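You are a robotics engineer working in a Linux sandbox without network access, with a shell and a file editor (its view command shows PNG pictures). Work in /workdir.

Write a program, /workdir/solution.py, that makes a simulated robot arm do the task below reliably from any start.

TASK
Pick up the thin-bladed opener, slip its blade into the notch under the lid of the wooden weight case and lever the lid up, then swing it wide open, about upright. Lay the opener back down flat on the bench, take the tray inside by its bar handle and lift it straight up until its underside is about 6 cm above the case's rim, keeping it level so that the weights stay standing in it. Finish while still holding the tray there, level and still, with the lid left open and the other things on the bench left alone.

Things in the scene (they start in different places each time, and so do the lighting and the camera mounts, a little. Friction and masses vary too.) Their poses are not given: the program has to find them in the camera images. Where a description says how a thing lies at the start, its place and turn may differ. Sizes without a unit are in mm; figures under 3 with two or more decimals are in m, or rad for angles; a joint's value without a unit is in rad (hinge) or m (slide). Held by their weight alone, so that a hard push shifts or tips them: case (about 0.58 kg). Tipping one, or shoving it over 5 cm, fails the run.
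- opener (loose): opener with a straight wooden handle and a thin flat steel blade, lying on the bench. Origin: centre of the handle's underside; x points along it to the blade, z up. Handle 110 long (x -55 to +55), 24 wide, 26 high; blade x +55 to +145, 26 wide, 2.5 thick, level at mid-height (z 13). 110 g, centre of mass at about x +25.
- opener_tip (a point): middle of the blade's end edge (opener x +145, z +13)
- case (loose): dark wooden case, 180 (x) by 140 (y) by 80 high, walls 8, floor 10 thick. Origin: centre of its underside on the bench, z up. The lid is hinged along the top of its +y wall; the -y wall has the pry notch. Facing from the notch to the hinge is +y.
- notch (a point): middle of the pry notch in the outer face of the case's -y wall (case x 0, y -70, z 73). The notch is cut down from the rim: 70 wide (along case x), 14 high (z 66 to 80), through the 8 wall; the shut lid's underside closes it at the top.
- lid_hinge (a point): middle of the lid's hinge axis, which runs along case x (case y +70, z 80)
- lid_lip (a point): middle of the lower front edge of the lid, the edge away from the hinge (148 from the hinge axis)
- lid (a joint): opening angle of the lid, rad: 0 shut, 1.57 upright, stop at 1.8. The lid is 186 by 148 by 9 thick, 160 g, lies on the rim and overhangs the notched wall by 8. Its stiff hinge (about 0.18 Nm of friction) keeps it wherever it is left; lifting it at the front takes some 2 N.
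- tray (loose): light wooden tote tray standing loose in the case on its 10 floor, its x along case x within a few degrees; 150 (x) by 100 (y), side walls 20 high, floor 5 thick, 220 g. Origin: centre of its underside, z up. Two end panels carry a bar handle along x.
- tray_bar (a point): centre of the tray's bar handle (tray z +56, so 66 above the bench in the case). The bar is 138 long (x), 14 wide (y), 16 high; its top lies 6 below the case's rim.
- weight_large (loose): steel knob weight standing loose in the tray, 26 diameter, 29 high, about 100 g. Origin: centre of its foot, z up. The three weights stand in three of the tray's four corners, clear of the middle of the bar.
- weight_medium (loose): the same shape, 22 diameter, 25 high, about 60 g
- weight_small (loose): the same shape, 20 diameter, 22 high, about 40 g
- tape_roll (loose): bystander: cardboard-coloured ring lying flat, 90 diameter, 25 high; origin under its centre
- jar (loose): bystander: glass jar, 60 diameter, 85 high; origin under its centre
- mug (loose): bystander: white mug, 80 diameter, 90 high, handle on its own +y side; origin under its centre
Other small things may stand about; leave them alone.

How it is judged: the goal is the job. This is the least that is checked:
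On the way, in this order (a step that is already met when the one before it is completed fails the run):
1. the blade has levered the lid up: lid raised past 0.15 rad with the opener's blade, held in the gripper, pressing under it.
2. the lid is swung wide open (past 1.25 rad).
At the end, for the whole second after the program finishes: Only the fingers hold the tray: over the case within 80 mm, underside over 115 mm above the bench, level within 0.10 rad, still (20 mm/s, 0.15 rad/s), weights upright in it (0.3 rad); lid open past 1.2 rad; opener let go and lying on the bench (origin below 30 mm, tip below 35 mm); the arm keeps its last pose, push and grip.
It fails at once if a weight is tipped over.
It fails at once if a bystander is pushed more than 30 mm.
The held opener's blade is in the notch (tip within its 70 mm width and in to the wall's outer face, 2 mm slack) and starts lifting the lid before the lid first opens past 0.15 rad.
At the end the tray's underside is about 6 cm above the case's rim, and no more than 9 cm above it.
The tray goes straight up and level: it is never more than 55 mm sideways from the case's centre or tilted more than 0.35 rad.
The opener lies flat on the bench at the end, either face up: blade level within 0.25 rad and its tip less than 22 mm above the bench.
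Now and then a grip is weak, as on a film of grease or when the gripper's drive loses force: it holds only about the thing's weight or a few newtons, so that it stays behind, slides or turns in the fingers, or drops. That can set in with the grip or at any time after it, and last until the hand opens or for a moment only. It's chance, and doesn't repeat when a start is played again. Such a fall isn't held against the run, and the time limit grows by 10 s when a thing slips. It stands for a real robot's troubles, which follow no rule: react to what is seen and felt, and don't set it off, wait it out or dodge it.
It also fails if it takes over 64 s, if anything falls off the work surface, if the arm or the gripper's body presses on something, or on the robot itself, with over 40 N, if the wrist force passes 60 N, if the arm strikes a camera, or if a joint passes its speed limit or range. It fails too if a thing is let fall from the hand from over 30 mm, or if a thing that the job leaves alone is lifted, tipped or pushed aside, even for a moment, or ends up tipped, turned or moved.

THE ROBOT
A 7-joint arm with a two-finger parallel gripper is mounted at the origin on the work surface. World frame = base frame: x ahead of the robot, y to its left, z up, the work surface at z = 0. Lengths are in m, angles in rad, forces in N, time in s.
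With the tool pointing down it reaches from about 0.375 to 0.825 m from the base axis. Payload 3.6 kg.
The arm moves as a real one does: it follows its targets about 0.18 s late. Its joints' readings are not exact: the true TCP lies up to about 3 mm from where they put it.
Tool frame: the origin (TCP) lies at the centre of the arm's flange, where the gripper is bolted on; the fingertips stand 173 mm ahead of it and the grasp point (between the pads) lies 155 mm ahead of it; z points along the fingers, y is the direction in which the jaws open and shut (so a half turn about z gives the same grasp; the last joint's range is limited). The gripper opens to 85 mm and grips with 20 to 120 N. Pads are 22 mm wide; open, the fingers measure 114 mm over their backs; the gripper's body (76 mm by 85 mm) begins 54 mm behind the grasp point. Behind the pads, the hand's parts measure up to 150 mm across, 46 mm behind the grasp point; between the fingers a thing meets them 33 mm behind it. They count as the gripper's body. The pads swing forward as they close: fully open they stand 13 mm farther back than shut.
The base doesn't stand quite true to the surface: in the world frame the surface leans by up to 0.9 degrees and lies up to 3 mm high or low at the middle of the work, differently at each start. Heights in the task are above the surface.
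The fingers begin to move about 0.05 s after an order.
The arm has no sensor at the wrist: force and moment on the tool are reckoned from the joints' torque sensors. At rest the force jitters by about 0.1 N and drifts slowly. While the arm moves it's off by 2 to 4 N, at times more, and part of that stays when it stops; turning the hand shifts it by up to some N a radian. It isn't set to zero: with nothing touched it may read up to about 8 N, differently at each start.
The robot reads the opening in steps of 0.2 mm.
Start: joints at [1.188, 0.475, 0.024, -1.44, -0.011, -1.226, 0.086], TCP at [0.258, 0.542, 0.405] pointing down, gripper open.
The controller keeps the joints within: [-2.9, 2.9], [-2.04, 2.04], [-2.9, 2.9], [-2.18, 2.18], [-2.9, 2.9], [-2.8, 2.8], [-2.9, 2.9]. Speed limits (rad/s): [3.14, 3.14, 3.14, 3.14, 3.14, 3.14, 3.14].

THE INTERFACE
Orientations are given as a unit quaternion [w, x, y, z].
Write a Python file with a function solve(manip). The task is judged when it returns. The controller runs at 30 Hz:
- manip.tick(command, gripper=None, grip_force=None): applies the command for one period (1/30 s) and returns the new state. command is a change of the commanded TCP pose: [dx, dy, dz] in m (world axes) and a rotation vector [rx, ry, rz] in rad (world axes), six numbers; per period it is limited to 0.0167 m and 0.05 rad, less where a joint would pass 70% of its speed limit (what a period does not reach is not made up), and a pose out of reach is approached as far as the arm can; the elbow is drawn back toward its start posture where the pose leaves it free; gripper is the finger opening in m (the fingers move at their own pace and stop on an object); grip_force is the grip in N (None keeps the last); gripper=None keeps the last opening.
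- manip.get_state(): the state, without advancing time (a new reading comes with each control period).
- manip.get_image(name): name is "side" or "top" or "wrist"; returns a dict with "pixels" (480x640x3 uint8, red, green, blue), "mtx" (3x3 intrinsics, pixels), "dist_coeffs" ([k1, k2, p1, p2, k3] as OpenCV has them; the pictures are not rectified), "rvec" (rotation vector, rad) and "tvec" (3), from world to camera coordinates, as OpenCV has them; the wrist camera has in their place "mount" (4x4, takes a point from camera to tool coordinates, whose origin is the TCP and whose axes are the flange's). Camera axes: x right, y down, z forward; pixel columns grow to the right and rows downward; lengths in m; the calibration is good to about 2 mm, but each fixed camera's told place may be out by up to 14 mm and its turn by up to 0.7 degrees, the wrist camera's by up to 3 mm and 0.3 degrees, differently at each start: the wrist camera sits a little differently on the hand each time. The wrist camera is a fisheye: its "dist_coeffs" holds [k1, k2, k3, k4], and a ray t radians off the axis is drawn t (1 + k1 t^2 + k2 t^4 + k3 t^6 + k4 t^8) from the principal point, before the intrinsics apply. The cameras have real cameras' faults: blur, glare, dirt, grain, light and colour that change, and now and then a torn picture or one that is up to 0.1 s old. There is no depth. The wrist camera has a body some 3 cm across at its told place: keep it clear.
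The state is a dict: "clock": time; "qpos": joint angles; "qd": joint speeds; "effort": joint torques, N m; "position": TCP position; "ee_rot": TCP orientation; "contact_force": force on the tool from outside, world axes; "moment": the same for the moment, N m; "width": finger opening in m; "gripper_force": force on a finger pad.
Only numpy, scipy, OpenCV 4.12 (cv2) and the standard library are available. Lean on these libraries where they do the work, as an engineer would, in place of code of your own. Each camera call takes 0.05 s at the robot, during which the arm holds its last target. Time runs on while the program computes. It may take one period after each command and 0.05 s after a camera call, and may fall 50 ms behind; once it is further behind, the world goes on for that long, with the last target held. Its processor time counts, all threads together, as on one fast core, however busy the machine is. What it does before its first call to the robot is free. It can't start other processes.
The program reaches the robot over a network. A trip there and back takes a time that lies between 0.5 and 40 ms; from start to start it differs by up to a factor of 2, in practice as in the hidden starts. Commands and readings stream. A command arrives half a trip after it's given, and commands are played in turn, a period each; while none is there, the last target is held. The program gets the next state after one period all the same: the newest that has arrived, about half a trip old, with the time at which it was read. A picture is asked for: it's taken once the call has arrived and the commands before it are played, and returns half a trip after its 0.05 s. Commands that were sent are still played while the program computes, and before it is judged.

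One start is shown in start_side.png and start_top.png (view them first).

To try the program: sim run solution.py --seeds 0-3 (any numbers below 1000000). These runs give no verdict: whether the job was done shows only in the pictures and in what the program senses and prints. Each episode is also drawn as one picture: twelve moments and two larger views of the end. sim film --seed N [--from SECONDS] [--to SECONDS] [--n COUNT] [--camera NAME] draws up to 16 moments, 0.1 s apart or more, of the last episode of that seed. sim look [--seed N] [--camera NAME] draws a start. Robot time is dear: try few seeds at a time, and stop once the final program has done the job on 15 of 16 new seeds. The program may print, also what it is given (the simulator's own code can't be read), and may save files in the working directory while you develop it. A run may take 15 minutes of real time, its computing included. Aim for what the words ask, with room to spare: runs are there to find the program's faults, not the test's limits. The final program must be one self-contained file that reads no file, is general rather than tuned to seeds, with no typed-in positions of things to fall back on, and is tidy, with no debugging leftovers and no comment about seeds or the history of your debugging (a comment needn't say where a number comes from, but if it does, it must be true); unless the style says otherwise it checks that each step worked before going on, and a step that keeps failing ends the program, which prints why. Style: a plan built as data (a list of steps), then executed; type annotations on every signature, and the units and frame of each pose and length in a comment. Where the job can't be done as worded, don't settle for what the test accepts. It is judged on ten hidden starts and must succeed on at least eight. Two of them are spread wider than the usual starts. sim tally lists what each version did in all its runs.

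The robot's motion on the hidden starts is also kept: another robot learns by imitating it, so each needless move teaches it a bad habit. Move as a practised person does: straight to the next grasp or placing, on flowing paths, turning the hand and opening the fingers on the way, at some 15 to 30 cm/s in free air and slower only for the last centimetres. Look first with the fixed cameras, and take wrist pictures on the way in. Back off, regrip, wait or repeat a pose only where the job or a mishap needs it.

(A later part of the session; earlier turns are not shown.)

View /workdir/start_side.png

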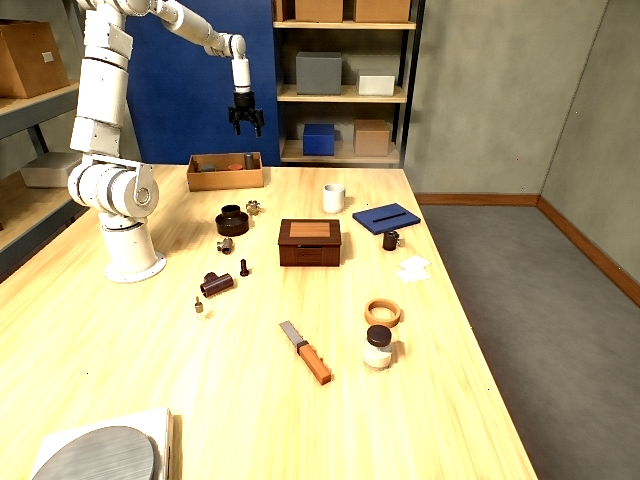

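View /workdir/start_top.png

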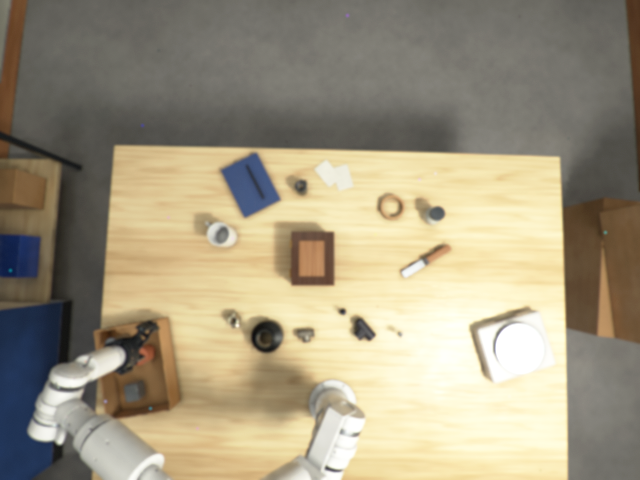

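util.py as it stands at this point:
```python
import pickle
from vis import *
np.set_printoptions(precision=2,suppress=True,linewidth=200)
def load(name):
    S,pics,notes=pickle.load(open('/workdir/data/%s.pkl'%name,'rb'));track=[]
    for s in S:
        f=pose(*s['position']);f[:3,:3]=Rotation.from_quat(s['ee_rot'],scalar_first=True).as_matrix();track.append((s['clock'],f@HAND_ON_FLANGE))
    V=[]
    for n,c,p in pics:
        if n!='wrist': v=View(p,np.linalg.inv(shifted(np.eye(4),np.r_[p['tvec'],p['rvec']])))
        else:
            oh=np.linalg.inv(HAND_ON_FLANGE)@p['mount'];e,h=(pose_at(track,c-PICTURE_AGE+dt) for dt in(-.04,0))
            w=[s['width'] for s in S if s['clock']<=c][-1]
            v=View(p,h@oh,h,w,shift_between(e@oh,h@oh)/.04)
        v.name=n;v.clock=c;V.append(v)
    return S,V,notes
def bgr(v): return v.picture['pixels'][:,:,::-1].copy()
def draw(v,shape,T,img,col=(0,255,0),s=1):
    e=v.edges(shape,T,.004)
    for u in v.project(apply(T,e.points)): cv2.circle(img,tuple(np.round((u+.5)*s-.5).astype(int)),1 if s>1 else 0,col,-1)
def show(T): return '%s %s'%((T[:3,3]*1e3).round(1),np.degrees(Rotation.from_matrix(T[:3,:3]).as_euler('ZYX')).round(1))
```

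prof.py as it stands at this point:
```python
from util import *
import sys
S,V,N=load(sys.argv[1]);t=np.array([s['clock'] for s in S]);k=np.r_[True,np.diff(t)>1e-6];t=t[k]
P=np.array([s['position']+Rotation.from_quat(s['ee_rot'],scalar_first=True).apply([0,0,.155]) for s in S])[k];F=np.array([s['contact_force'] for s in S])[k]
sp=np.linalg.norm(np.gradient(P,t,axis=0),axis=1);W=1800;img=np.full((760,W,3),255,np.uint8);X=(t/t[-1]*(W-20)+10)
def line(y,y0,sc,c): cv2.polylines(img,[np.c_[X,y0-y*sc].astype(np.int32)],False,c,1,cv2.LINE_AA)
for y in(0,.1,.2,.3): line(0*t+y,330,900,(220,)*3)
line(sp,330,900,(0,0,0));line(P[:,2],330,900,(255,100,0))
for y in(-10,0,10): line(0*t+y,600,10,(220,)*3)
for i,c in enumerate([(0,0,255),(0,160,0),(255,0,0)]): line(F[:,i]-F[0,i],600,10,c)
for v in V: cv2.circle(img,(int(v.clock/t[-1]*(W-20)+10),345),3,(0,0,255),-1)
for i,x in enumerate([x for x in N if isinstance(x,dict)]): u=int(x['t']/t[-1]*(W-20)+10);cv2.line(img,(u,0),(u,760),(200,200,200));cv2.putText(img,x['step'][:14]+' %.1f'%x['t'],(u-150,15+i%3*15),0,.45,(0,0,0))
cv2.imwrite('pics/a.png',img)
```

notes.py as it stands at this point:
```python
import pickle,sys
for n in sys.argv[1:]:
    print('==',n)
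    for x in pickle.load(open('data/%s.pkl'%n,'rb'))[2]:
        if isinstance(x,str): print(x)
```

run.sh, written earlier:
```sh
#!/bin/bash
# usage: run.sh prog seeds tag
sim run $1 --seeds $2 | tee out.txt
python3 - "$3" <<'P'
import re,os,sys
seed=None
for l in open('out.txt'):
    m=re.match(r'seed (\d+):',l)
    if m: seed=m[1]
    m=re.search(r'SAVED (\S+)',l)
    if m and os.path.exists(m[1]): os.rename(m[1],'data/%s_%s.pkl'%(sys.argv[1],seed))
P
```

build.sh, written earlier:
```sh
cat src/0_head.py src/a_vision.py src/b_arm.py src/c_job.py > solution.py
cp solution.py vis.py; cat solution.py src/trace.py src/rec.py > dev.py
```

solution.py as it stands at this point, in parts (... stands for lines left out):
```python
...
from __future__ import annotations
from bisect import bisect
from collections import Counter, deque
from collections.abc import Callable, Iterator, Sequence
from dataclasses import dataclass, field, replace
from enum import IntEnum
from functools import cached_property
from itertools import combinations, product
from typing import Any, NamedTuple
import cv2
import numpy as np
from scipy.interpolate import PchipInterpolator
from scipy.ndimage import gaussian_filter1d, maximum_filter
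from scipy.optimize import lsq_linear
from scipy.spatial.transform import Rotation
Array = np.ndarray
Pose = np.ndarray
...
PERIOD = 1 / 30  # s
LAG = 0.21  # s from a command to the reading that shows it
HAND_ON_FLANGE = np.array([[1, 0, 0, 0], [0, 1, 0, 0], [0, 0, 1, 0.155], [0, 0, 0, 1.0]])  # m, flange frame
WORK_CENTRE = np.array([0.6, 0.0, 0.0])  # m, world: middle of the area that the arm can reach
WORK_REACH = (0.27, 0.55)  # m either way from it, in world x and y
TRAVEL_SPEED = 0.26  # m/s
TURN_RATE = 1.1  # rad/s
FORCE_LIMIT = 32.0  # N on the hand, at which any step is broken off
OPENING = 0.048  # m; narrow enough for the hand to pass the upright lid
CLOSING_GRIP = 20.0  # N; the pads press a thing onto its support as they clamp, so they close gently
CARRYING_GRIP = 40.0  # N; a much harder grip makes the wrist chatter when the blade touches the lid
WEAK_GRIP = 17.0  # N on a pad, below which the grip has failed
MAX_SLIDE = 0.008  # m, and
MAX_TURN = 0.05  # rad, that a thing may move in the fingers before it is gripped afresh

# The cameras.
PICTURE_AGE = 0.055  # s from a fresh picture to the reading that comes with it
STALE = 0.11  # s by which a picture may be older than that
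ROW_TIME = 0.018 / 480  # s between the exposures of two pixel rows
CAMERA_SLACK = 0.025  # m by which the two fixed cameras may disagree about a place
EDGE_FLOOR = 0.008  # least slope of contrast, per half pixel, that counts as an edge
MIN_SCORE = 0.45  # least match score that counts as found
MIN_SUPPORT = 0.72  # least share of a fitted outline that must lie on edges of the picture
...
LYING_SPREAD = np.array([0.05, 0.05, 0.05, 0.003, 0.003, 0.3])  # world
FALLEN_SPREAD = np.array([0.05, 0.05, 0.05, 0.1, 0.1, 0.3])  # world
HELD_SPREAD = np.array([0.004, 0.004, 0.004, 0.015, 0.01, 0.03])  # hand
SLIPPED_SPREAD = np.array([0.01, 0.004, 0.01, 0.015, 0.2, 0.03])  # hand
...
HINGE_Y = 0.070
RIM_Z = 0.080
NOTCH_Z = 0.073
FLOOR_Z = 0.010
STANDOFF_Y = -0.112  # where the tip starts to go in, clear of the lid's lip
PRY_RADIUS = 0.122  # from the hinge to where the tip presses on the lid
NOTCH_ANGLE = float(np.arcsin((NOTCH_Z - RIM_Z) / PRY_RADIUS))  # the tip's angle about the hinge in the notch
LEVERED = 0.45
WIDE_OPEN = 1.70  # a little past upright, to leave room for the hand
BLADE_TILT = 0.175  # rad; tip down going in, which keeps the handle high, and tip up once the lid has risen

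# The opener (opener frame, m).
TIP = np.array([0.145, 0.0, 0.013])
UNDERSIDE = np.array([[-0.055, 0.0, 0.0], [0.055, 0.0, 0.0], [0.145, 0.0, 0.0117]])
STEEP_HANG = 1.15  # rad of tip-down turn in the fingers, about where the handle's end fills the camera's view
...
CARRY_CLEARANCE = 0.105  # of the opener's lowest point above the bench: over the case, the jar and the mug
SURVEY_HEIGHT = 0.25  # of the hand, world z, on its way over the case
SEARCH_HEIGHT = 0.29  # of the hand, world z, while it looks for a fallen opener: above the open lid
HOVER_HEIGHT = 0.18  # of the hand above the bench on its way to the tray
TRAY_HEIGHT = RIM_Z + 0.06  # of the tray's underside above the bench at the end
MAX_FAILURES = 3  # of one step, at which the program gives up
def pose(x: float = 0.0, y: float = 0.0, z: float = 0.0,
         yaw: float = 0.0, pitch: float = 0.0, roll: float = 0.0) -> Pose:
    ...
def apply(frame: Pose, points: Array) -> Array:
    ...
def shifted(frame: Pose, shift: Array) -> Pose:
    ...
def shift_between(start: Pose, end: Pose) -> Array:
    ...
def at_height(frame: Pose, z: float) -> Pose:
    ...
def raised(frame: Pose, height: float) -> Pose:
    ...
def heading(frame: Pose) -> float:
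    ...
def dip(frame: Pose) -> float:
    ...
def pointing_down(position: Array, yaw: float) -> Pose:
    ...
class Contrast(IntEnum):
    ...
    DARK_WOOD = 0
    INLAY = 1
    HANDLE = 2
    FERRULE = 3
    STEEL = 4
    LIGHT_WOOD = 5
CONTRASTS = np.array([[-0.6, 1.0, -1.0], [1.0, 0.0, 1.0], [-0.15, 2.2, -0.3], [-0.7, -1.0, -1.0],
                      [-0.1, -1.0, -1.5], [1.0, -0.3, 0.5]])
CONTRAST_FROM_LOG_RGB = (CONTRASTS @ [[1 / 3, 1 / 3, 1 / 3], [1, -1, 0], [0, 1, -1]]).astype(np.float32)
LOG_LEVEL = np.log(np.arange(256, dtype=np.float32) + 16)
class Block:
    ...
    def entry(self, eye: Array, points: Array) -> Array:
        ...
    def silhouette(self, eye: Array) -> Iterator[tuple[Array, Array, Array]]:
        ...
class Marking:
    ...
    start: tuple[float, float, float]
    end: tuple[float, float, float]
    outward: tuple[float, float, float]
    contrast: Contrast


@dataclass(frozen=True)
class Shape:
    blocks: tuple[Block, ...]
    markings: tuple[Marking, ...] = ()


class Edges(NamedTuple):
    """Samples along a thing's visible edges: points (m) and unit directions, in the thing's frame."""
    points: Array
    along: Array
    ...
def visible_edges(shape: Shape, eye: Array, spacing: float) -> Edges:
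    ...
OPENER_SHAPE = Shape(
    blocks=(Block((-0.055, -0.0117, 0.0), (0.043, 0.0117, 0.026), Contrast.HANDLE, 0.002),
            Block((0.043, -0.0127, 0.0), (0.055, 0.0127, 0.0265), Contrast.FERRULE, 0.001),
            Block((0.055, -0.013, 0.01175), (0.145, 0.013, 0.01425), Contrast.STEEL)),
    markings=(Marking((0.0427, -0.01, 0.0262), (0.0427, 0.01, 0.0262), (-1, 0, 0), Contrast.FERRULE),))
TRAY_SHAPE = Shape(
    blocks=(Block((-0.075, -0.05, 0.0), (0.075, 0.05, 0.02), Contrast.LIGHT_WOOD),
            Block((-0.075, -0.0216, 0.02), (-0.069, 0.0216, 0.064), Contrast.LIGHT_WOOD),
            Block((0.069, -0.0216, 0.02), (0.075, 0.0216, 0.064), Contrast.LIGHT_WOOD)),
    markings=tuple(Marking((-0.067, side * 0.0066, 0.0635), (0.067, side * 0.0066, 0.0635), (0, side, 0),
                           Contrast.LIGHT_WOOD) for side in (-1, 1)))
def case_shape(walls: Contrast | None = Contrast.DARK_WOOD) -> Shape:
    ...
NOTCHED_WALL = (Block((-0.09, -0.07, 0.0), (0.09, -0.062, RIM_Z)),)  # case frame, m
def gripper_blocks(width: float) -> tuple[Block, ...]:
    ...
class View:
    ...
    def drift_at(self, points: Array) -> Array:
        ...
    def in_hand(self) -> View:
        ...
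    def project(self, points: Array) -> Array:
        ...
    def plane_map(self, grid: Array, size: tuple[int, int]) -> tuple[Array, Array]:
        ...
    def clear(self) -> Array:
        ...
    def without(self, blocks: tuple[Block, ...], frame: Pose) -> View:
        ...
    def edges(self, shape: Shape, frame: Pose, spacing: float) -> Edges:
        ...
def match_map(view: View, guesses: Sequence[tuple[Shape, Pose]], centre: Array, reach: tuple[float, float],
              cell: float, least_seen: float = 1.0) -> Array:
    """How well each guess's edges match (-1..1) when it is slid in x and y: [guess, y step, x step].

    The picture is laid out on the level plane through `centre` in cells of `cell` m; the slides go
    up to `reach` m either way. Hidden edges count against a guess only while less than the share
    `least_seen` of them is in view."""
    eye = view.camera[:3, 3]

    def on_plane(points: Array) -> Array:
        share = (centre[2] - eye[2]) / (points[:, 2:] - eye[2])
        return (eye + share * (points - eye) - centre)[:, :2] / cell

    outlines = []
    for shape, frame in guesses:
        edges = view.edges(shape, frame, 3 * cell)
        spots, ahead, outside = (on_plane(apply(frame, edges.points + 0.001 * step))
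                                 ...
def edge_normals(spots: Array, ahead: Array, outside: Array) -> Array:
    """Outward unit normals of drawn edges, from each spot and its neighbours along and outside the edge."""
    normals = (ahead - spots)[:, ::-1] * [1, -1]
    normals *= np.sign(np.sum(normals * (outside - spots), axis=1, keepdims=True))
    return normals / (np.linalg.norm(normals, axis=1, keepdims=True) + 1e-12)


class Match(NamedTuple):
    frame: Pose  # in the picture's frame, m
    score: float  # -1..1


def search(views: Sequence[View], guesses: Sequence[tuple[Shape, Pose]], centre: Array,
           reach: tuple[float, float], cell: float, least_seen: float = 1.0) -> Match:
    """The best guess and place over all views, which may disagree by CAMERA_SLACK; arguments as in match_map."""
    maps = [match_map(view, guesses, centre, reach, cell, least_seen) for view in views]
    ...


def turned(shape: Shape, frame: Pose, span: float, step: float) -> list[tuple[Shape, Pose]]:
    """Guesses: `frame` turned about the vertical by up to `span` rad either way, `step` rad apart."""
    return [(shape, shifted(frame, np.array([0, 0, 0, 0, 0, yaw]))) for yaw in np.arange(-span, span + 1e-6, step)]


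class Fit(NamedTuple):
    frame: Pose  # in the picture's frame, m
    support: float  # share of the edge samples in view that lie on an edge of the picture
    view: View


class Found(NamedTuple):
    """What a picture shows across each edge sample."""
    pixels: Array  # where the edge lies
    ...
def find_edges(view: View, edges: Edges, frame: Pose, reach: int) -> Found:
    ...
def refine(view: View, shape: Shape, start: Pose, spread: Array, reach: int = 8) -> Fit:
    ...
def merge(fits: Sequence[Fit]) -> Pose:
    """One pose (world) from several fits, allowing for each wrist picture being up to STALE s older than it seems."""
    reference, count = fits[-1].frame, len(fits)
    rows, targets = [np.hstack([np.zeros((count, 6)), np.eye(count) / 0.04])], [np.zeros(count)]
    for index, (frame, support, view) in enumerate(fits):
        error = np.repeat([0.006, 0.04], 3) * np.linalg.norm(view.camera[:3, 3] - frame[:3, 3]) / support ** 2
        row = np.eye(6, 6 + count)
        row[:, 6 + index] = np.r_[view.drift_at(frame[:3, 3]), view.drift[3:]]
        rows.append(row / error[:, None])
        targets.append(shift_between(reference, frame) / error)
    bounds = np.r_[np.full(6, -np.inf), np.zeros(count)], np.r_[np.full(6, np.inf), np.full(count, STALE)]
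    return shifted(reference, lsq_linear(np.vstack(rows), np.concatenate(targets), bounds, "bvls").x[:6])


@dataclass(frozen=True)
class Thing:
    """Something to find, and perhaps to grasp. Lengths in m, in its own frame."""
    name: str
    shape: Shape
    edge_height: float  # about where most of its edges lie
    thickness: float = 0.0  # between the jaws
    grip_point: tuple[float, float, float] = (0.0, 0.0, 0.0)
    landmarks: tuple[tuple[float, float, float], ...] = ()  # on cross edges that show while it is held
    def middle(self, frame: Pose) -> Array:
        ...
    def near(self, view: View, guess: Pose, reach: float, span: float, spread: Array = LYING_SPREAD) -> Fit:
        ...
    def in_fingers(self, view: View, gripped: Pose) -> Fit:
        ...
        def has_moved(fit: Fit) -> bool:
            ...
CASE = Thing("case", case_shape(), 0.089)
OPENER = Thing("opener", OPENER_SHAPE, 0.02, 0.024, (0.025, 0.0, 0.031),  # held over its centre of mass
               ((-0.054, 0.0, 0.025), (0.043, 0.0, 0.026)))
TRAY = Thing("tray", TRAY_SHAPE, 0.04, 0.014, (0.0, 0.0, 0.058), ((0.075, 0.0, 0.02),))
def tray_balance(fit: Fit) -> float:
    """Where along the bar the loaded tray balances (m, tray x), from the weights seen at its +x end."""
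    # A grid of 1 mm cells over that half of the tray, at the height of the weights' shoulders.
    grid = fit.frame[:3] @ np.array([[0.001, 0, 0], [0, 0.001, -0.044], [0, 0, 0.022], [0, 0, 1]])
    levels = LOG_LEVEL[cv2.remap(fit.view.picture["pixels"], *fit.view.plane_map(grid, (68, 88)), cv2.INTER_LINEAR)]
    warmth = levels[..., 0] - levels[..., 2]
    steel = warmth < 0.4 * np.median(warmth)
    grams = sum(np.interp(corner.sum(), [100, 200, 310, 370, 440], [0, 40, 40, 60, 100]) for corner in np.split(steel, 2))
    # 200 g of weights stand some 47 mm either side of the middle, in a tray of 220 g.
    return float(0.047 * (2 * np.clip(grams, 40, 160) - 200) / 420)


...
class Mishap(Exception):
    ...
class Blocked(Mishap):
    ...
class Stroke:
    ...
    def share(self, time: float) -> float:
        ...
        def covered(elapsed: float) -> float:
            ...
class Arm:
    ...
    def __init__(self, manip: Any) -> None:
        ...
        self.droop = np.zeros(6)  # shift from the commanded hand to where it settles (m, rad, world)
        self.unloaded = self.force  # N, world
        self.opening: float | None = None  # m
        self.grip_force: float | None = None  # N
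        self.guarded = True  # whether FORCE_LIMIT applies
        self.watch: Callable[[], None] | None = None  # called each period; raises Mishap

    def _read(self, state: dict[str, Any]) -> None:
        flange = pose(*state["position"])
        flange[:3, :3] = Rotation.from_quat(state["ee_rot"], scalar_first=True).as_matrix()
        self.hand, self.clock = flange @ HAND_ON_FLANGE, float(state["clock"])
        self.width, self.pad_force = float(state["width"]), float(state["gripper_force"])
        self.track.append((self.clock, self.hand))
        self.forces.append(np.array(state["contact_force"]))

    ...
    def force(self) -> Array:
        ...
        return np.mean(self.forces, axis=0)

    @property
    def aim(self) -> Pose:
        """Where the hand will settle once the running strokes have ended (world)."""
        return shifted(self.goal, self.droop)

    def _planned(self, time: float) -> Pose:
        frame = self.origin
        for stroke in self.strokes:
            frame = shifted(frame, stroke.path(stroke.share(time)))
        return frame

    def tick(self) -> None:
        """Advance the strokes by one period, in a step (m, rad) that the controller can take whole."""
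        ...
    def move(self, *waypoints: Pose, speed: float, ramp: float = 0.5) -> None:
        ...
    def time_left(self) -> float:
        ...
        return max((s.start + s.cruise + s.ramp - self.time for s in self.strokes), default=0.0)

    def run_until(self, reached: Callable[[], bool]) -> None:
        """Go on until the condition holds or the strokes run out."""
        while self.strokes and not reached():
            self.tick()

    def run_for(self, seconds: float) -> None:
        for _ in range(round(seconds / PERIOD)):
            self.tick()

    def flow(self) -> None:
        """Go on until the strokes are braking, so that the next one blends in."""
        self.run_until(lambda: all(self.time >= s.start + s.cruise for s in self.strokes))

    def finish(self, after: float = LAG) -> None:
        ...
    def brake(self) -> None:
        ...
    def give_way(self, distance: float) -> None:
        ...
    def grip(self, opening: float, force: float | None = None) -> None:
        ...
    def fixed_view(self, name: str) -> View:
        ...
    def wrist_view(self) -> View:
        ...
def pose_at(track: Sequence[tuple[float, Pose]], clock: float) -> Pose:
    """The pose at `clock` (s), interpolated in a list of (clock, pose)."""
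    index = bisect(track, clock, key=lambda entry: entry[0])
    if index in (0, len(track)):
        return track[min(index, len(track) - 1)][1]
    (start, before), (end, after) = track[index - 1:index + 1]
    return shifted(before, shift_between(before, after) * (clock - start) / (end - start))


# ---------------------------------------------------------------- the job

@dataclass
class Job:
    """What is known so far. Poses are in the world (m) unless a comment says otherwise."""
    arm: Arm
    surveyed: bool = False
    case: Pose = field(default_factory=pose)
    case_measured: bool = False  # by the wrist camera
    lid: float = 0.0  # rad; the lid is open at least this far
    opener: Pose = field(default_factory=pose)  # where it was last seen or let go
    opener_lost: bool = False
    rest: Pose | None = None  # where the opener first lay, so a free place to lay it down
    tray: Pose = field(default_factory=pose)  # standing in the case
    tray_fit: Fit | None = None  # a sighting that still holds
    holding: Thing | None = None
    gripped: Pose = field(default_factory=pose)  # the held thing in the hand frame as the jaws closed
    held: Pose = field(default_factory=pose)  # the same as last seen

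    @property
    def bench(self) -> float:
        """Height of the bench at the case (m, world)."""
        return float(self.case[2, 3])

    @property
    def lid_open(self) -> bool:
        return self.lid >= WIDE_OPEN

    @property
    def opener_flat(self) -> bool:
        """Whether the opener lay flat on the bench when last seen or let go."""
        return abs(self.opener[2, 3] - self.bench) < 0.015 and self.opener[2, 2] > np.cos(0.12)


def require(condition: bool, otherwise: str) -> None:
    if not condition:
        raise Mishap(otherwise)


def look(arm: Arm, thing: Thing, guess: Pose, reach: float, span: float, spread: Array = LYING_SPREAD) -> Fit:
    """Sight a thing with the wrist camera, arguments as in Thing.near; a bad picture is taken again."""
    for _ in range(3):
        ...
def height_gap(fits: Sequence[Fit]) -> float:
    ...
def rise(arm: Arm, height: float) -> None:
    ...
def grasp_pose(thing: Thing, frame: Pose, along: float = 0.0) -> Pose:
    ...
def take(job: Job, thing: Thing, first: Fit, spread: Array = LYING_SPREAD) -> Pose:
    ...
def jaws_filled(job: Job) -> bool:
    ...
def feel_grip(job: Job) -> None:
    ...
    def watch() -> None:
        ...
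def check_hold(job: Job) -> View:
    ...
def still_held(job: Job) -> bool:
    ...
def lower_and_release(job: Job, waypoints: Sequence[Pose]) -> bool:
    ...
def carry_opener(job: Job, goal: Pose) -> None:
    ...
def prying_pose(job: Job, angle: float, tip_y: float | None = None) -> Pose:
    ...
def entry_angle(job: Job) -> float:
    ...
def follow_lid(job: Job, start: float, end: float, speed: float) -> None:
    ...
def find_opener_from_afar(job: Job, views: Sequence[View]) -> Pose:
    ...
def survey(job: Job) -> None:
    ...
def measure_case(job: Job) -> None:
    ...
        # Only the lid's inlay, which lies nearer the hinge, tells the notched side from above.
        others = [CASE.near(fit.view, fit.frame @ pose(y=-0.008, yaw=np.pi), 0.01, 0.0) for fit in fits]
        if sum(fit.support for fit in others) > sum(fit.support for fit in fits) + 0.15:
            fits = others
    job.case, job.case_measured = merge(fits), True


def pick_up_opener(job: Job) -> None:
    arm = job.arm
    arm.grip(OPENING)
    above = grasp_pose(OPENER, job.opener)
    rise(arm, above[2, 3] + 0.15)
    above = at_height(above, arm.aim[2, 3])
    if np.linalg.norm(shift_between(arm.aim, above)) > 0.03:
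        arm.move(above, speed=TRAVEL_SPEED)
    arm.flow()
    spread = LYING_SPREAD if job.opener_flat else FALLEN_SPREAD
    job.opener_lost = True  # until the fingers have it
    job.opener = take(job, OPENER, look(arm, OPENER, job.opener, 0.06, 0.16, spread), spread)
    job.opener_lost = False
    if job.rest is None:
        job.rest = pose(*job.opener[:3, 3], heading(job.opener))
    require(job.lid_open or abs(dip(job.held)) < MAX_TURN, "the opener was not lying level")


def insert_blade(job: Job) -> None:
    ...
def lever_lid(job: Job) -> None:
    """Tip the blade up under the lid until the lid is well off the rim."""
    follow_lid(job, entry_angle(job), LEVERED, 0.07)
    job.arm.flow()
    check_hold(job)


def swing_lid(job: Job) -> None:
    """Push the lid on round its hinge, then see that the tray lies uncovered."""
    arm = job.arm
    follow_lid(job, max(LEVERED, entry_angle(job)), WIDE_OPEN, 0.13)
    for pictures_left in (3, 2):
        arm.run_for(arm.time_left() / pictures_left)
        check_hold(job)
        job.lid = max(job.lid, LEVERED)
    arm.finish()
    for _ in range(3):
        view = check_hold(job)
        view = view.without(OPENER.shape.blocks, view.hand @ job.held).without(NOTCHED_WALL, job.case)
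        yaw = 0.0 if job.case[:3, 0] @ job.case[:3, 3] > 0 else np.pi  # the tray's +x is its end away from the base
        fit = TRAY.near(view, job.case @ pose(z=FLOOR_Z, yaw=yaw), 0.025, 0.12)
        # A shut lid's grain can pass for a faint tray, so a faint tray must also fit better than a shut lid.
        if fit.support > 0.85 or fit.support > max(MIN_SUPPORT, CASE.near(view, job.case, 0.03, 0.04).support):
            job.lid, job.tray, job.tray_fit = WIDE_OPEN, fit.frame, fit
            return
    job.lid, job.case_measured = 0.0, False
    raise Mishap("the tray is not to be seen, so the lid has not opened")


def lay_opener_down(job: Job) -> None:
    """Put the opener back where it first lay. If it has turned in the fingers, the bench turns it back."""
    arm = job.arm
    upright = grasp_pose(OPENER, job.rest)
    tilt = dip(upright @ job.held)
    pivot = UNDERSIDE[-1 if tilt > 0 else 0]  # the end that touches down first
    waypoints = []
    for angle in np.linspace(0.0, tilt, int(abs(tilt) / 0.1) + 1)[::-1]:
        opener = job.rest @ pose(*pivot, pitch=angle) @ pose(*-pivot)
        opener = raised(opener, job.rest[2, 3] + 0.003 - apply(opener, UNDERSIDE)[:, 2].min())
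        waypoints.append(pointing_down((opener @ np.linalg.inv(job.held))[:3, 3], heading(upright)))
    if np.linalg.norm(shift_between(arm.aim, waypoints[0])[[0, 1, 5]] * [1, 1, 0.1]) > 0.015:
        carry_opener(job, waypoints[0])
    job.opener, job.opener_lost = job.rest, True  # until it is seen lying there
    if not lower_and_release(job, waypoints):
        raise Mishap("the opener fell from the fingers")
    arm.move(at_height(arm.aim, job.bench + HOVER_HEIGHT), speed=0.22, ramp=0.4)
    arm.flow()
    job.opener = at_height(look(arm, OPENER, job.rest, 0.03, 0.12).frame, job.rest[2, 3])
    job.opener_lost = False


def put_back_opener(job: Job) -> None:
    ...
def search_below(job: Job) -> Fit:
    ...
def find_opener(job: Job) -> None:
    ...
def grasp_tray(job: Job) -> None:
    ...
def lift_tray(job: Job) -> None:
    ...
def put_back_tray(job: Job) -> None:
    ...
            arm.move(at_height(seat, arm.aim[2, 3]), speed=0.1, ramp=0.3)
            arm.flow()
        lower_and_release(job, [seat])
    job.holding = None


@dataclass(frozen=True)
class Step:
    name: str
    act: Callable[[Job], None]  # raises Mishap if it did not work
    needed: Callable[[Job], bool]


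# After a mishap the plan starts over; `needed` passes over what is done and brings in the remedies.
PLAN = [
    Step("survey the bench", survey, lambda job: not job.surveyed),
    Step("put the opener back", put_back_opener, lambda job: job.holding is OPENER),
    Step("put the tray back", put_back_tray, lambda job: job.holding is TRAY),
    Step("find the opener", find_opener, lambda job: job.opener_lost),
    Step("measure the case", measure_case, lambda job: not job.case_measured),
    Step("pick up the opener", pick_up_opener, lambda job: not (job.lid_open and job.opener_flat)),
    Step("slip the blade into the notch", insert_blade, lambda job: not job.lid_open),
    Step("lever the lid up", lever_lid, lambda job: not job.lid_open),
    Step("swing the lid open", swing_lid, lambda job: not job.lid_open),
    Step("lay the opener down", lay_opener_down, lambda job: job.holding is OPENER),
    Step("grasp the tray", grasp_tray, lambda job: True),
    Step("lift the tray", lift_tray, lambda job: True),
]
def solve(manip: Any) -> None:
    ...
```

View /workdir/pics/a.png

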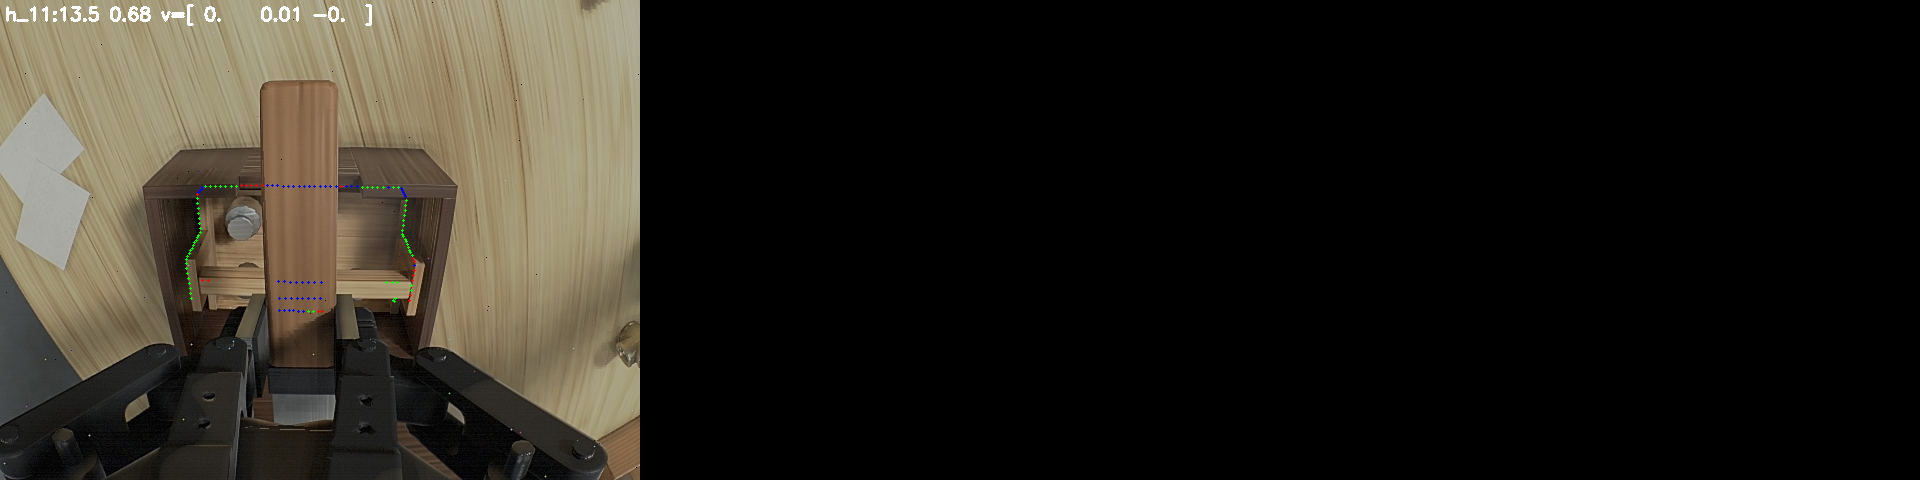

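```bash
cd /workdir && cat > t_f.py <<'E'
from util import *
for name in ['h_11','h_3','g_2','g_3','g_10','f_0','b_4','b_5','b_6','b_7','b_8','b_9']:
    S,V,N=load(name)
    d=[n for n in N if isinstance(n,dict) and n['step'].startswith('slip')][0]
    R=d['case'][:3,:3]
    F=np.array([s['contact_force'] for s in S if d['t']-1.2<s['clock']<=d['t']+.4])@R
    np.set_printoptions(precision=1,linewidth=250)
    print(name,-(F[:,1]-F[10:16,1].mean())[::2])
S,V,N=load('h_11');d=[n for n in N if isinstance(n,dict) and n['step'].startswith('swing')][-1]
for dz in (0,.011):
  for v in [v for v in V if v.name=='wrist' and d['t']-.2<v.clock<=d['t']+1e-6]:
    for sh in (.015,.03):
        case=d['case']@pose(y=sh,z=dz)
        view=v.without(OPENER.shape.blocks,v.hand@d['held']).without(NOTCHED_WALL,case)
        f=TRAY.near(view,case@pose(z=FLOOR_Z),.025,.12); print(dz,sh,show(np.linalg.inv(d['case'])@f.frame),f.support)
E
python3 t_f.py
```

```text
h_11 [-3.6 -0.  -0.6 -0.8 -1.3 -0.1  0.8 -0.4 -1.   1.2  1.3 -0.5 -0.7 -0.8  0.3 -0.6  1.4  1.1  1.   4.   4.   2.9  2.9  2.5]
h_3 [-0.2 -0.5  0.9  1.2 -0.4 -0.4  0.5  0.3 -0.6  0.2  1.1  4.2 -0.2  0.6  0.4 -0.  -1.3  0.4  0.5  0.9 -0.4  0.2 -0.   0.7]
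g_2 [-1.9  0.1 -1.4  1.7  0.6 -0.   0.1 -0.1  0.7  2.4 -0.1 -0.4 -0.1  0.4  0.1  0.6  0.4 -0.9  1.2 -0.2 -0.3 -0.8  0.6  0.5]
g_3 [ 0.3  0.3  0.8 -0.3  1.4 -0.4  0.3 -0.  -0.2 -1.   0.4  2.5  1.1  1.3 -1.6  2.3 -0.4  0.1  0.8  1.6  1.3  0.7 -0.7  0. ]
g_10 [-1.8  0.7  0.1  0.2 -0.7 -0.5 -0.6 -0.  -0.4 -1.   2.9 -1.2  1.   1.  -0.6  0.8 -1.1  0.8  0.1 -0.7  0.5  1.1 -2.6]
f_0 [ 0.1  1.2 -1.1 -1.3  1.1 -0.6  0.4  0.  -0.9 -1.2 -0.7 -2.5 -1.2 -1.1 -2.  -1.1 -1.1 -0.1  0.9  0.5 -0.5 -0.7 -0.3]
b_4 [-0.6  0.3  0.8 -0.4 -0.1  0.9  0.4 -0.1 -0.6 -0.9 -0.3 -0.6  0.7  0.5  0.6  0.2 -0.8  0.4 -0.7 -0.3  0.  -3.3 -2.4  1.1]
b_5 [ 1.5  2.   0.8  0.9 -0.4  0.2 -0.4 -1.1  1.1  1.8  0.9  2.1  1.  -0.3  0.6  0.4  0.6  2.2  1.1  0.8  0.2 -1.4]
b_6 [ 0.5  0.2  0.9  0.6 -1.2  0.1 -0.2  0.4 -0.2 -0.1 -0.1 -1.  -0.1  0.9  1.   0.3  1.1  1.3 -1.2  0.3 -0.3  0.3  0.8  0.3]
b_7 [-2.7  1.   0.7  1.1  0.3  1.8 -0.9  0.6 -1.3 -1.3 -0.7 -0.   1.4  1.   1.8  0.3 -1.  -2.2  1.1  2.1  0.9  1.1  1.4  0.3]
b_8 [ 0.7 -2.6 -1.7 -0.2 -1.3 -0.2 -0.2  0.   1.   1.1  0.9  0.4  0.  -0.1  1.1 -1.4  1.9  1.1 -3.1  0.7 -0.6 -1.6 -2.8  0.8]
b_9 [ 1.7  0.7  1.4  1.4  0.7 -0.5  0.4  0.7 -0.5 -0.5  0.2  1.2  0.9 -0.1  0.8  2.1 -0.9  0.4  0.8  0.4  0.8  1.4  1.4 -0.5]
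0 0.015 [ 7.6 41.2 13.6] [-6.8 -0.   0. ] 0.44871794871794873
0 0.03 [-1.8 40.6  9.3] [ 7.2 -0.1 -0. ] 0.5636363636363636
0 0.015 [ 6.7 37.3 13.8] [-6.4 -0.  -0. ] 0.618421052631579
0 0.03 [-1.7 39.8  9.9] [ 6.9 -0.1  0. ] 0.5454545454545454
0 0.015 [ 6.5 36.7 13.3] [-6.9 -0.  -0. ] 0.631578947368421
0 0.03 [-1.8 40.3  9.5] [ 7.1 -0.1 -0. ] 0.4909090909090909
0.011 0.015 [ 2.2 32.4 14.6] [ 1.5 -0.   0. ] 0.603448275862069
0.011 0.03 [ 4.2 29.2 11.3] [-1.8  0.  -0. ] 0.8867924528301887
0.011 0.015 [ 2.1 31.9 14.5] [1.6 0.  0. ] 0.6666666666666666
0.011 0.03 [ 4.1 28.8 11.6] [-2.  0.  0.] 0.8490566037735849
0.011 0.015 [ 2.2 31.8 14.7] [1.6 0.  0. ] 0.6440677966101694
0.011 0.03 [ 4.1 28.8 11.7] [-2.  0.  0.] 0.8703703703703703
```

```bash
cd /workdir && cat > t_j.py <<'E'
from util import *
np.set_printoptions(precision=2,linewidth=250)
for name in ['a_1','f_0','g_2','g_3','b_4','b_5','b_6','b_7','b_8','b_9','g_10','h_11']:
    S,V,N=load(name)
    d=[n for n in N if isinstance(n,dict) and n['step'].startswith('pick')][0]
    q=np.array([s['qpos'] for s in S])
    print(name,show(d['case']),show(d['opener']),'\n    ',q.min(0),q.max(0))
E
python3 t_j.py; python3 prof.py b_5
```

View /workdir/pics/a.png

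```text
a_1 [454.4 227.9   0.2] [20.6  0.2  0.3] [ 560.2 -159.1   -0.6] [-177.3   -0.1    0.1] 
     [-0.26  0.29 -0.43 -1.93 -0.06 -1.23 -0.36] [ 1.19  0.7   0.12 -1.44  0.26 -0.7   1.45]
f_0 [632.2  23.3   1.8] [-21.4  -0.1  -0.1] [ 470.6 -293.4    4.9] [153.4  -0.1  -0. ] 
     [-0.56  0.41 -0.37 -1.88 -0.09 -1.26 -0.11] [ 1.19  0.74  0.14 -1.35  0.22 -0.67  1.85]
g_2 [555.   83.8  -1.5] [-8.9  0.   0.1] [ 528.7 -267.5   -6.5] [145.2   0.1  -0.2] 
     [-0.44  0.42 -0.39 -1.8  -0.08 -1.22  0.08] [ 1.19  0.71  0.14 -1.44  0.24 -0.7   1.72]
g_3 [585.8  -8.9  -2.3] [-1.4 -0.1  0.1] [ 603.8 -295.    -4.9] [-175.9    0.2   -0.1] 
     [-0.56  0.39 -0.4  -1.71 -0.17 -1.28 -0.52] [ 1.18  0.82  0.24 -1.27  0.22 -0.8   1.41]
b_4 [496.  226.7  -0.4] [5.7 0.1 0.1] [ 484.8 -346.1    2.6] [140.1  -0.1  -0.1] 
     [-0.53  0.31 -0.36 -1.88 -0.1  -1.22  0.02] [ 1.19  0.71  0.19 -1.44  0.24 -0.73  1.75]
b_5 [528.9 247.9   0.1] [ 4.5 -0.1  0.2] [ 551.2 -248.7    0.3] [179.4   0.   -0. ] 
     [-0.44  0.38 -0.43 -1.76 -0.08 -1.22 -0.43] [ 1.19  0.72  0.11 -1.44  0.24 -0.73  1.78]
b_6 [518.  -21.7   4.5] [-13.    0.1   0.2] [ 539.8 -200.8    7.3] [-167.3   -0.    -0. ] 
     [-0.48  0.28 -0.55 -1.83 -0.13 -1.22 -0.66] [ 1.19  0.68  0.23 -1.44  0.29 -0.7   1.55]
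b_7 [547.5 156.6   2.2] [-2.5  0.1  0.2] [ 484.7 -201.     4.2] [127.6   0.   -0.1] 
     [-0.26  0.35 -0.37 -1.92 -0.11 -1.24  0.08] [ 1.19  0.62  0.19 -1.41  0.24 -0.65  1.75]
b_8 [514.4 222.7  -0.3] [12.7 -0.   0.1] [ 567.6 -373.     0.5] [126.4  -0.1   0.1] 
     [-0.52  0.39 -0.35 -1.79 -0.13 -1.29  0.09] [ 1.19  0.82  0.24 -1.24  0.2  -0.77  1.65]
b_9 [623.2  49.5  -0.3] [-0.2 -0.1 -0.2] [ 579.2 -313.7    0.6] [-178.5   -0.    -0. ] 
     [-0.58  0.47 -0.38 -1.58 -0.15 -1.28 -0.5 ] [ 1.19  0.79  0.22 -1.29  0.2  -0.83  1.52]
g_10 [472.3  23.6  -0.4] [-13.2   0.1   0.1] [ 536.2 -308.1   -3.8] [158.6   0.1   0. ] 
     [-0.58  0.19 -0.44 -2.04 -0.12 -1.22 -0.2 ] [ 1.19  0.75  0.19 -1.44  0.3  -0.61  1.92]
h_11 [614.5 106.8 -15.5] [-15.6  -0.   -0. ] [ 439.8 -399.7   -3.4] [134.7   1.2  -1.5] 
     [-0.71  0.32 -0.33 -1.76 -0.08 -1.26  0.03] [ 1.19  0.71  0.16 -1.35  0.25 -0.71  1.85]
```

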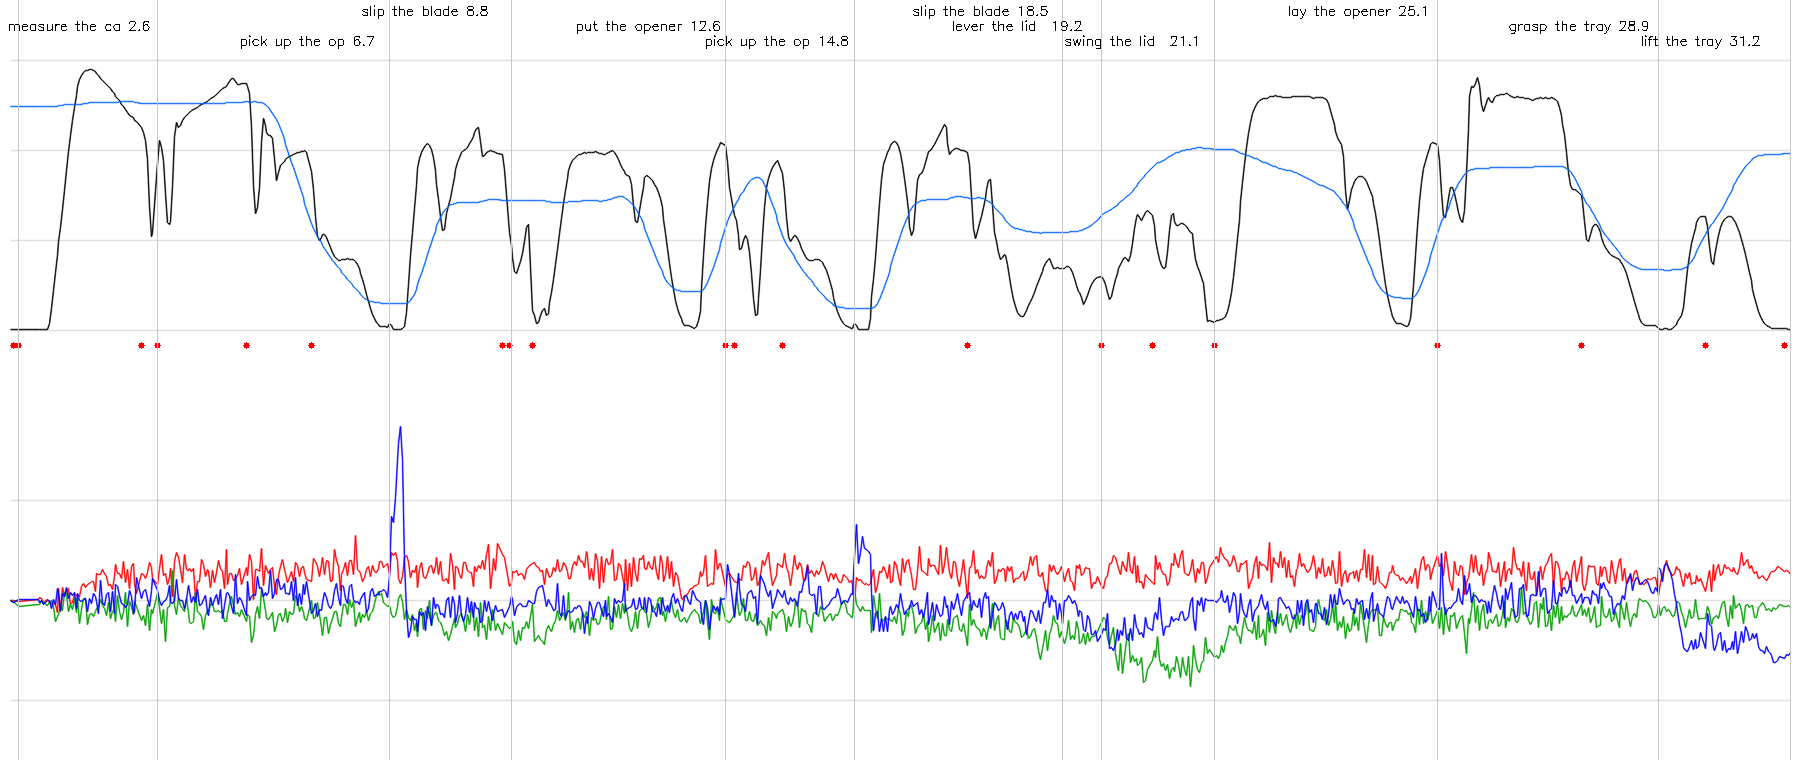

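```bash
cd /workdir && cat > t_j2.py <<'E'
from util import *
from scipy.optimize import least_squares
np.set_printoptions(precision=3,linewidth=250)
P=[];Z=[];Q=[]
for name in ['a_1','f_0','g_2','g_3','b_4','b_5','b_6','b_7','b_8','b_9','g_10','h_11']:
    S,V,N=load(name)
    q=np.array([s['qpos'] for s in S]);p=np.array([s['position'] for s in S]);z=Rotation.from_quat([s['ee_rot'] for s in S],scalar_first=True).as_matrix()[:,:,2]
    i=q[:,3].argmin();print(name,S[i]['clock'],q[i,3],p[i],np.hypot(*p[i,:2]),z[i])
    P.append(p);Z.append(z);Q.append(q)
P,Z,Q=map(np.vstack,(P,Z,Q))
def res(x): return np.linalg.norm(P-x[0]*Z-[0,0,x[1]],axis=1)-np.sqrt(x[2]**2+x[3]**2+2*x[2]*x[3]*np.cos(Q[:,3]))
r=least_squares(res,[.1,.35,.4,.41]);x=r.x;print(x,r.fun.std())
D=np.sqrt(x[2]**2+x[3]**2+2*x[2]*x[3]*np.cos(2.18));print('min dist',D)
for zf in (.19,.25,.3,.35,.4): print(zf,np.sqrt(D**2-(zf+x[0]-x[1])**2))
E
python3 t_j2.py
```

```text
a_1 19.15 -1.9250977229369832 [0.449 0.229 0.225] 0.5035574237823734 [-0.001 -0.002 -1.   ]
f_0 20.5917 -1.8770089417687923 [ 0.447 -0.283  0.201] 0.5287868657394913 [-0.002 -0.004 -1.   ]
g_2 14.2167 -1.8015788912097963 [ 0.489 -0.24   0.234] 0.5444555596910267 [-0.003 -0.001 -1.   ]
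g_3 19.825 -1.7116609447840228 [ 0.577 -0.009  0.222] 0.5772225739904119 [-0.005 -0.002 -1.   ]
b_4 19.2417 -1.8801773800407815 [0.486 0.005 0.334] 0.48575924751114197 [ 0.006 -0.001 -1.   ]
b_5 26.55 -1.7621236955424857 [0.526 0.023 0.335] 0.5266672029910193 [ 0.004  0.002 -1.   ]
b_6 33.7417 -1.8343203613600003 [ 0.528 -0.025  0.229] 0.528683356702062 [-0.006 -0.001 -1.   ]
b_7 15.175 -1.923591962941416 [ 0.466 -0.183  0.202] 0.5008244597446451 [-0.007 -0.004 -1.   ]
b_8 21.6917 -1.7877721637107795 [0.516 0.219 0.224] 0.5602126610861476 [-0.002 -0.    -1.   ]
b_9 15.9083 -1.5763788953587752 [ 0.554 -0.314  0.193] 0.6368127631754641 [ 0.001 -0.    -1.   ]
g_10 26.4167 -2.0359643932109868 [ 0.41  -0.176  0.223] 0.44562110823715756 [-0.006  0.003 -1.   ]
h_11 17.8167 -1.7588805233375933 [ 0.422 -0.383  0.188] 0.5694375420239352 [-0.003 -0.003 -1.   ]
[-0.015  0.058  0.492  0.405] 0.009025949208356546
min dist 0.4221686872030781
0.19 0.40545757180858644
0.25 0.3829927354948658
0.3 0.3555602567722447
0.35 0.3180609327629675
0.4 0.2662750790144531
```

```bash
cd /workdir && python3 - <<'E'
import re
def sub(f,a,b):
    s=open(f).read(); assert s.count(a)==1,(f,a); open(f,'w').write(s.replace(a,b))
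c='src/c_job.py'
s=open(c).read()
i=s.index('def swing_lid'); j=s.index('def lay_opener_down')
s=s[:i]+'''def sight_tray(job: Job, view: View, case: Pose) -> Fit | None:
    """The tray in an open case at `case` (world), seen past the held opener; None if it is not there."""
    view = view.without(OPENER.shape.blocks, view.hand @ job.held).without(NOTCHED_WALL, case)
    yaw = 0.0 if case[:3, 0] @ case[:3, 3] > 0 else np.pi  # the tray's +x is its end away from the base
    fit = TRAY.near(view, case @ pose(z=FLOOR_Z, yaw=yaw), 0.025, 0.12)
    # A shut lid's grain can pass for a faint tray, so a faint tray must also fit better than a shut lid.
    seen = fit.support > 0.85 or fit.support > max(MIN_SUPPORT, CASE.near(view, case, 0.03, 0.04).support)
    return fit if seen else None


def swing_lid(job: Job) -> None:
    """Push the lid on round its hinge, then see that the tray lies uncovered."""
    arm = job.arm
    follow_lid(job, max(LEVERED, entry_angle(job)), WIDE_OPEN, 0.13)
    for pictures_left in (3, 2):
        arm.run_for(arm.time_left() / pictures_left)
        check_hold(job)
        job.lid = max(job.lid, LEVERED)
    arm.finish()
    for shove in (0.0, 0.0, 0.015, 0.03, 0.03):  # m, case y: the blade may have pushed the case along
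        case = job.case @ pose(y=shove)
        if fit := sight_tray(job, check_hold(job), case):
            job.case, job.tray, job.tray_fit = case, fit.frame, fit
            if shove:
                arm.move(prying_pose(job, WIDE_OPEN), speed=0.08, ramp=0.3)
                arm.finish()
            job.lid = WIDE_OPEN
            return
    job.lid, job.case_measured = 0.0, False
    raise Mishap("the tray is not to be seen, so the lid has not opened")


'''+s[j:]
open(c,'w').write(s)
sub(c,'''    def lid_open(self) -> bool:
''','''    def lid_open(self) -> bool:
        """Whether the lid has been swung all the way."""
''')
sub(c,'''otherwise: str) -> None:
''','''otherwise: str) -> None:
    """Break off the running step, for the reason given, unless the condition holds."""
''')
sub(c,'''def pick_up_opener(job: Job) -> None:
''','''def pick_up_opener(job: Job) -> None:
    """Take the opener from above, over its centre of mass."""
''')
sub(c,'''class Step:
''','''class Step:
    """One entry of the plan."""
''')
sub('src/b_arm.py','''    def run_for(self, seconds: float) -> None:
''','''    def run_for(self, seconds: float) -> None:
        """Go on for this long, whether or not strokes are running."""
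''')
sub('src/b_arm.py','''    def _read(self, state: dict[str, Any]) -> None:
''','''    def _read(self, state: dict[str, Any]) -> None:
        """Take in a reading: hand (world), clock (s), finger opening (m) and forces (N)."""
''')
sub('src/b_arm.py','''    def _planned(self, time: float) -> Pose:
''','''    def _planned(self, time: float) -> Pose:
        """The commanded hand (world) at `time` s of motion time."""
''')
sub('src/0_head.py','''MAX_SLIDE = 0.008  # m, and
MAX_TURN = 0.05  # rad, that a thing may move in the fingers before it is gripped afresh
''','''MAX_SLIDE = 0.008  # m that a thing may slide in the fingers before it is gripped afresh
MAX_TURN = 0.05  # rad that it may dip in them
''')
sub('src/0_head.py','''LEVERED = 0.45
WIDE_OPEN = 1.70  # a little''','''LEVERED = 0.45  # rad; the lid is well off the rim
WIDE_OPEN = 1.70  # rad; a little''')
a='src/a_vision.py'
sub(a,'''class Shape:
''','''class Shape:
    """A thing's looks, in its own frame."""
''')
sub(a,'''class Match(NamedTuple):
''','''class Match(NamedTuple):
    """The result of a coarse search."""
''')
sub(a,'''class Fit(NamedTuple):
''','''class Fit(NamedTuple):
    """A thing's pose fitted to one picture."""
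''')
sub(a,'''    grip_point: tuple[float, float, float] = (0.0, 0.0, 0.0)
''','''    grip_point: tuple[float, float, float] = (0.0, 0.0, 0.0)  # where the hand's grasp point goes
''')
sub(a,'''        def on_plane''' if False else '''    def on_plane(points: Array) -> Array:
''','''    def on_plane(points: Array) -> Array:
        """Where points (m) appear on the plane, in cells from its centre."""
''')
sub(a,'''    grams = sum(np.interp(corner.sum(), [100, 200, 310, 370, 440], [0, 40, 40, 60, 100]) for corner in np.split(steel, 2))
''','''    areas = [corner.sum() for corner in np.split(steel, 2)]  # mm^2
    grams = np.interp(areas, [100, 200, 310, 370, 440], [0, 40, 40, 60, 100]).sum()
''')
E
sh build.sh; python3 -m pyflakes solution.py; awk 'length>120{print FILENAME":"FNR": "length": "$0}' src/0_head.py src/a_vision.py src/b_arm.py src/c_job.py
python3 - <<'E'
import ast,re
src=open('/workdir/solution.py').read();t=ast.parse(src)
for n in ast.walk(t):
    if isinstance(n,ast.FunctionDef):
        if n.returns is None or any(a.annotation is None and a.arg!='self' for a in n.args.args+n.args.kwonlyargs+([n.args.vararg] if n.args.vararg else [])): print('ann',n.name)
        if not ast.get_docstring(n): print('doc',n.name)
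names=[n.name for n in ast.walk(t) if isinstance(n,(ast.FunctionDef,ast.ClassDef))]+[x.id for n in t.body if isinstance(n,ast.Assign) for x in n.targets if isinstance(x,ast.Name)]+[a.name for n in t.body if isinstance(n,ast.ImportFrom) for a in n.names]
print([n for n in names if len(re.findall(r'\b'+n+r'\b',src))<2])
E
```

```text
src/c_job.py:190: 121:     """The hand's pose (world) with the tip at `angle` (rad) about the hinge, or level with that at `tip_y` (m, case)."""
src/c_job.py:224: 122:     found = search(views, turned(case_shape(None), centre, np.pi / 2, np.pi / 30), CASE.middle(centre), WORK_REACH, 0.006)
doc __init__
doc watch
doc has_moved
doc covered
['solve', '__init__', 'annotations']
```

```bash
cd /workdir && python3 - <<'E'
def sub(f,a,b):
    s=open(f).read(); assert s.count(a)==1,(f,a); open(f,'w').write(s.replace(a,b))
c='src/c_job.py'
sub(c,'''The hand's pose (world) with the tip at `angle` (rad) about the hinge, or level with that at `tip_y` (m, case).''','''Hand pose (world) with the tip at `angle` (rad) about the hinge, or level with that at `tip_y` (m, case).''')
sub(c,'''    found = search(views, turned(case_shape(None), centre, np.pi / 2, np.pi / 30), CASE.middle(centre), WORK_REACH, 0.006)
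''','''    lids = turned(case_shape(None), centre, np.pi / 2, np.pi / 30)
    found = search(views, lids, CASE.middle(centre), WORK_REACH, 0.006)
''')
E
sh build.sh; cp dev.py devf.py; cat >> devf.py <<'E'

_pp=prying_pose
def prying_pose(job,angle,tip_y=None): return raised(_pp(job,angle,tip_y),-0.010)
E
./run.sh devf.py 12 i | grep -v 'SAVED\|printed:'; python3 notes.py i_12
```

```text
seed 12: ran (23.97 s, 0.37 s of it while the program computed)
  peaks (forces smoothed over 0.04 s; joint_speed as a share of its limit): {'wrist_N': 15.5, 'joint_speed': 0.43}
    Done: the lid is open, the opener laid down and the tray held above the case.
    BUZZ 0.10 
seed 12 drawn, picture: /workdir/pics/film_46_12.png
1 run
== i_12
0.00 survey the bench
0.16 measure the case
2.39     near case [515.7 173.9  -0. ] [-2.6  0.   0. ] sup 0.97
2.67     near case [516.3 173.1   0.5] [-2.6 -0.1  0.1] sup 0.96
2.67 pick up the opener
3.73     near opener [ 586.1 -190.4    2. ] [146.  -0.  -0.] sup 0.94
4.92     near opener [ 586.1 -193.7    2.7] [146.4   0.   -0. ] sup 0.95
6.30 slip the blade into the notch
7.88     in_fingers opener [26.6 -0.1 27.1] [-179.9   -0.7  179.6] sup 1.00
9.67 lever the lid up
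10.35     in_fingers opener [26.7 -0.  27. ] [180.   -0.7 179.7] sup 1.00
10.35 swing the lid open
10.97     in_fingers opener [27.1 -0.2 28.8] [180.   -0.9 179.5] sup 1.00
11.59     in_fingers opener [27.  -0.3 28.7] [-179.9   -0.8  179.5] sup 1.00
12.41     in_fingers opener [27.1  0.1 28.9] [179.7  -0.8 179.5] sup 0.95
12.41     near tray [515.8 191.7  10.2] [-4.9 -0.1  0.2] sup 0.58
12.41     near case [522.1 203.3   3.8] [ 0.3 -0.   0. ] sup 0.49
12.49     in_fingers opener [27.1  0.1 28.9] [179.7  -0.8 179.6] sup 0.95
12.49     near tray [515.8 191.4  10.3] [-4.7 -0.1  0.1] sup 0.63
12.49     near case [522.1 203.5   3.6] [ 0.3 -0.   0.1] sup 0.47
12.58     in_fingers opener [27.1  0.1 28.9] [179.7  -0.8 179.6] sup 0.95
12.58     near tray [515.7 190.6  10.6] [-4.3 -0.1  0.1] sup 1.00
13.32 lay the opener down
16.77     near opener [ 587.3 -194.8    1.7] [146.1   0.   -0. ] sup 0.94
16.77 grasp the tray
18.82     near tray [514.2 188.7  12.4] [-5.1 -0.1  0.2] sup 0.99
18.82     balance -3.7
20.27 lift the tray
21.09     in_fingers tray [ 6.  -0.2 57.5] [   0.1    0.7 -179.1] sup 0.98
22.48     in_fingers tray [ 5.8 -0.9 60.1] [   0.2    0.7 -178.6] sup 0.77
```

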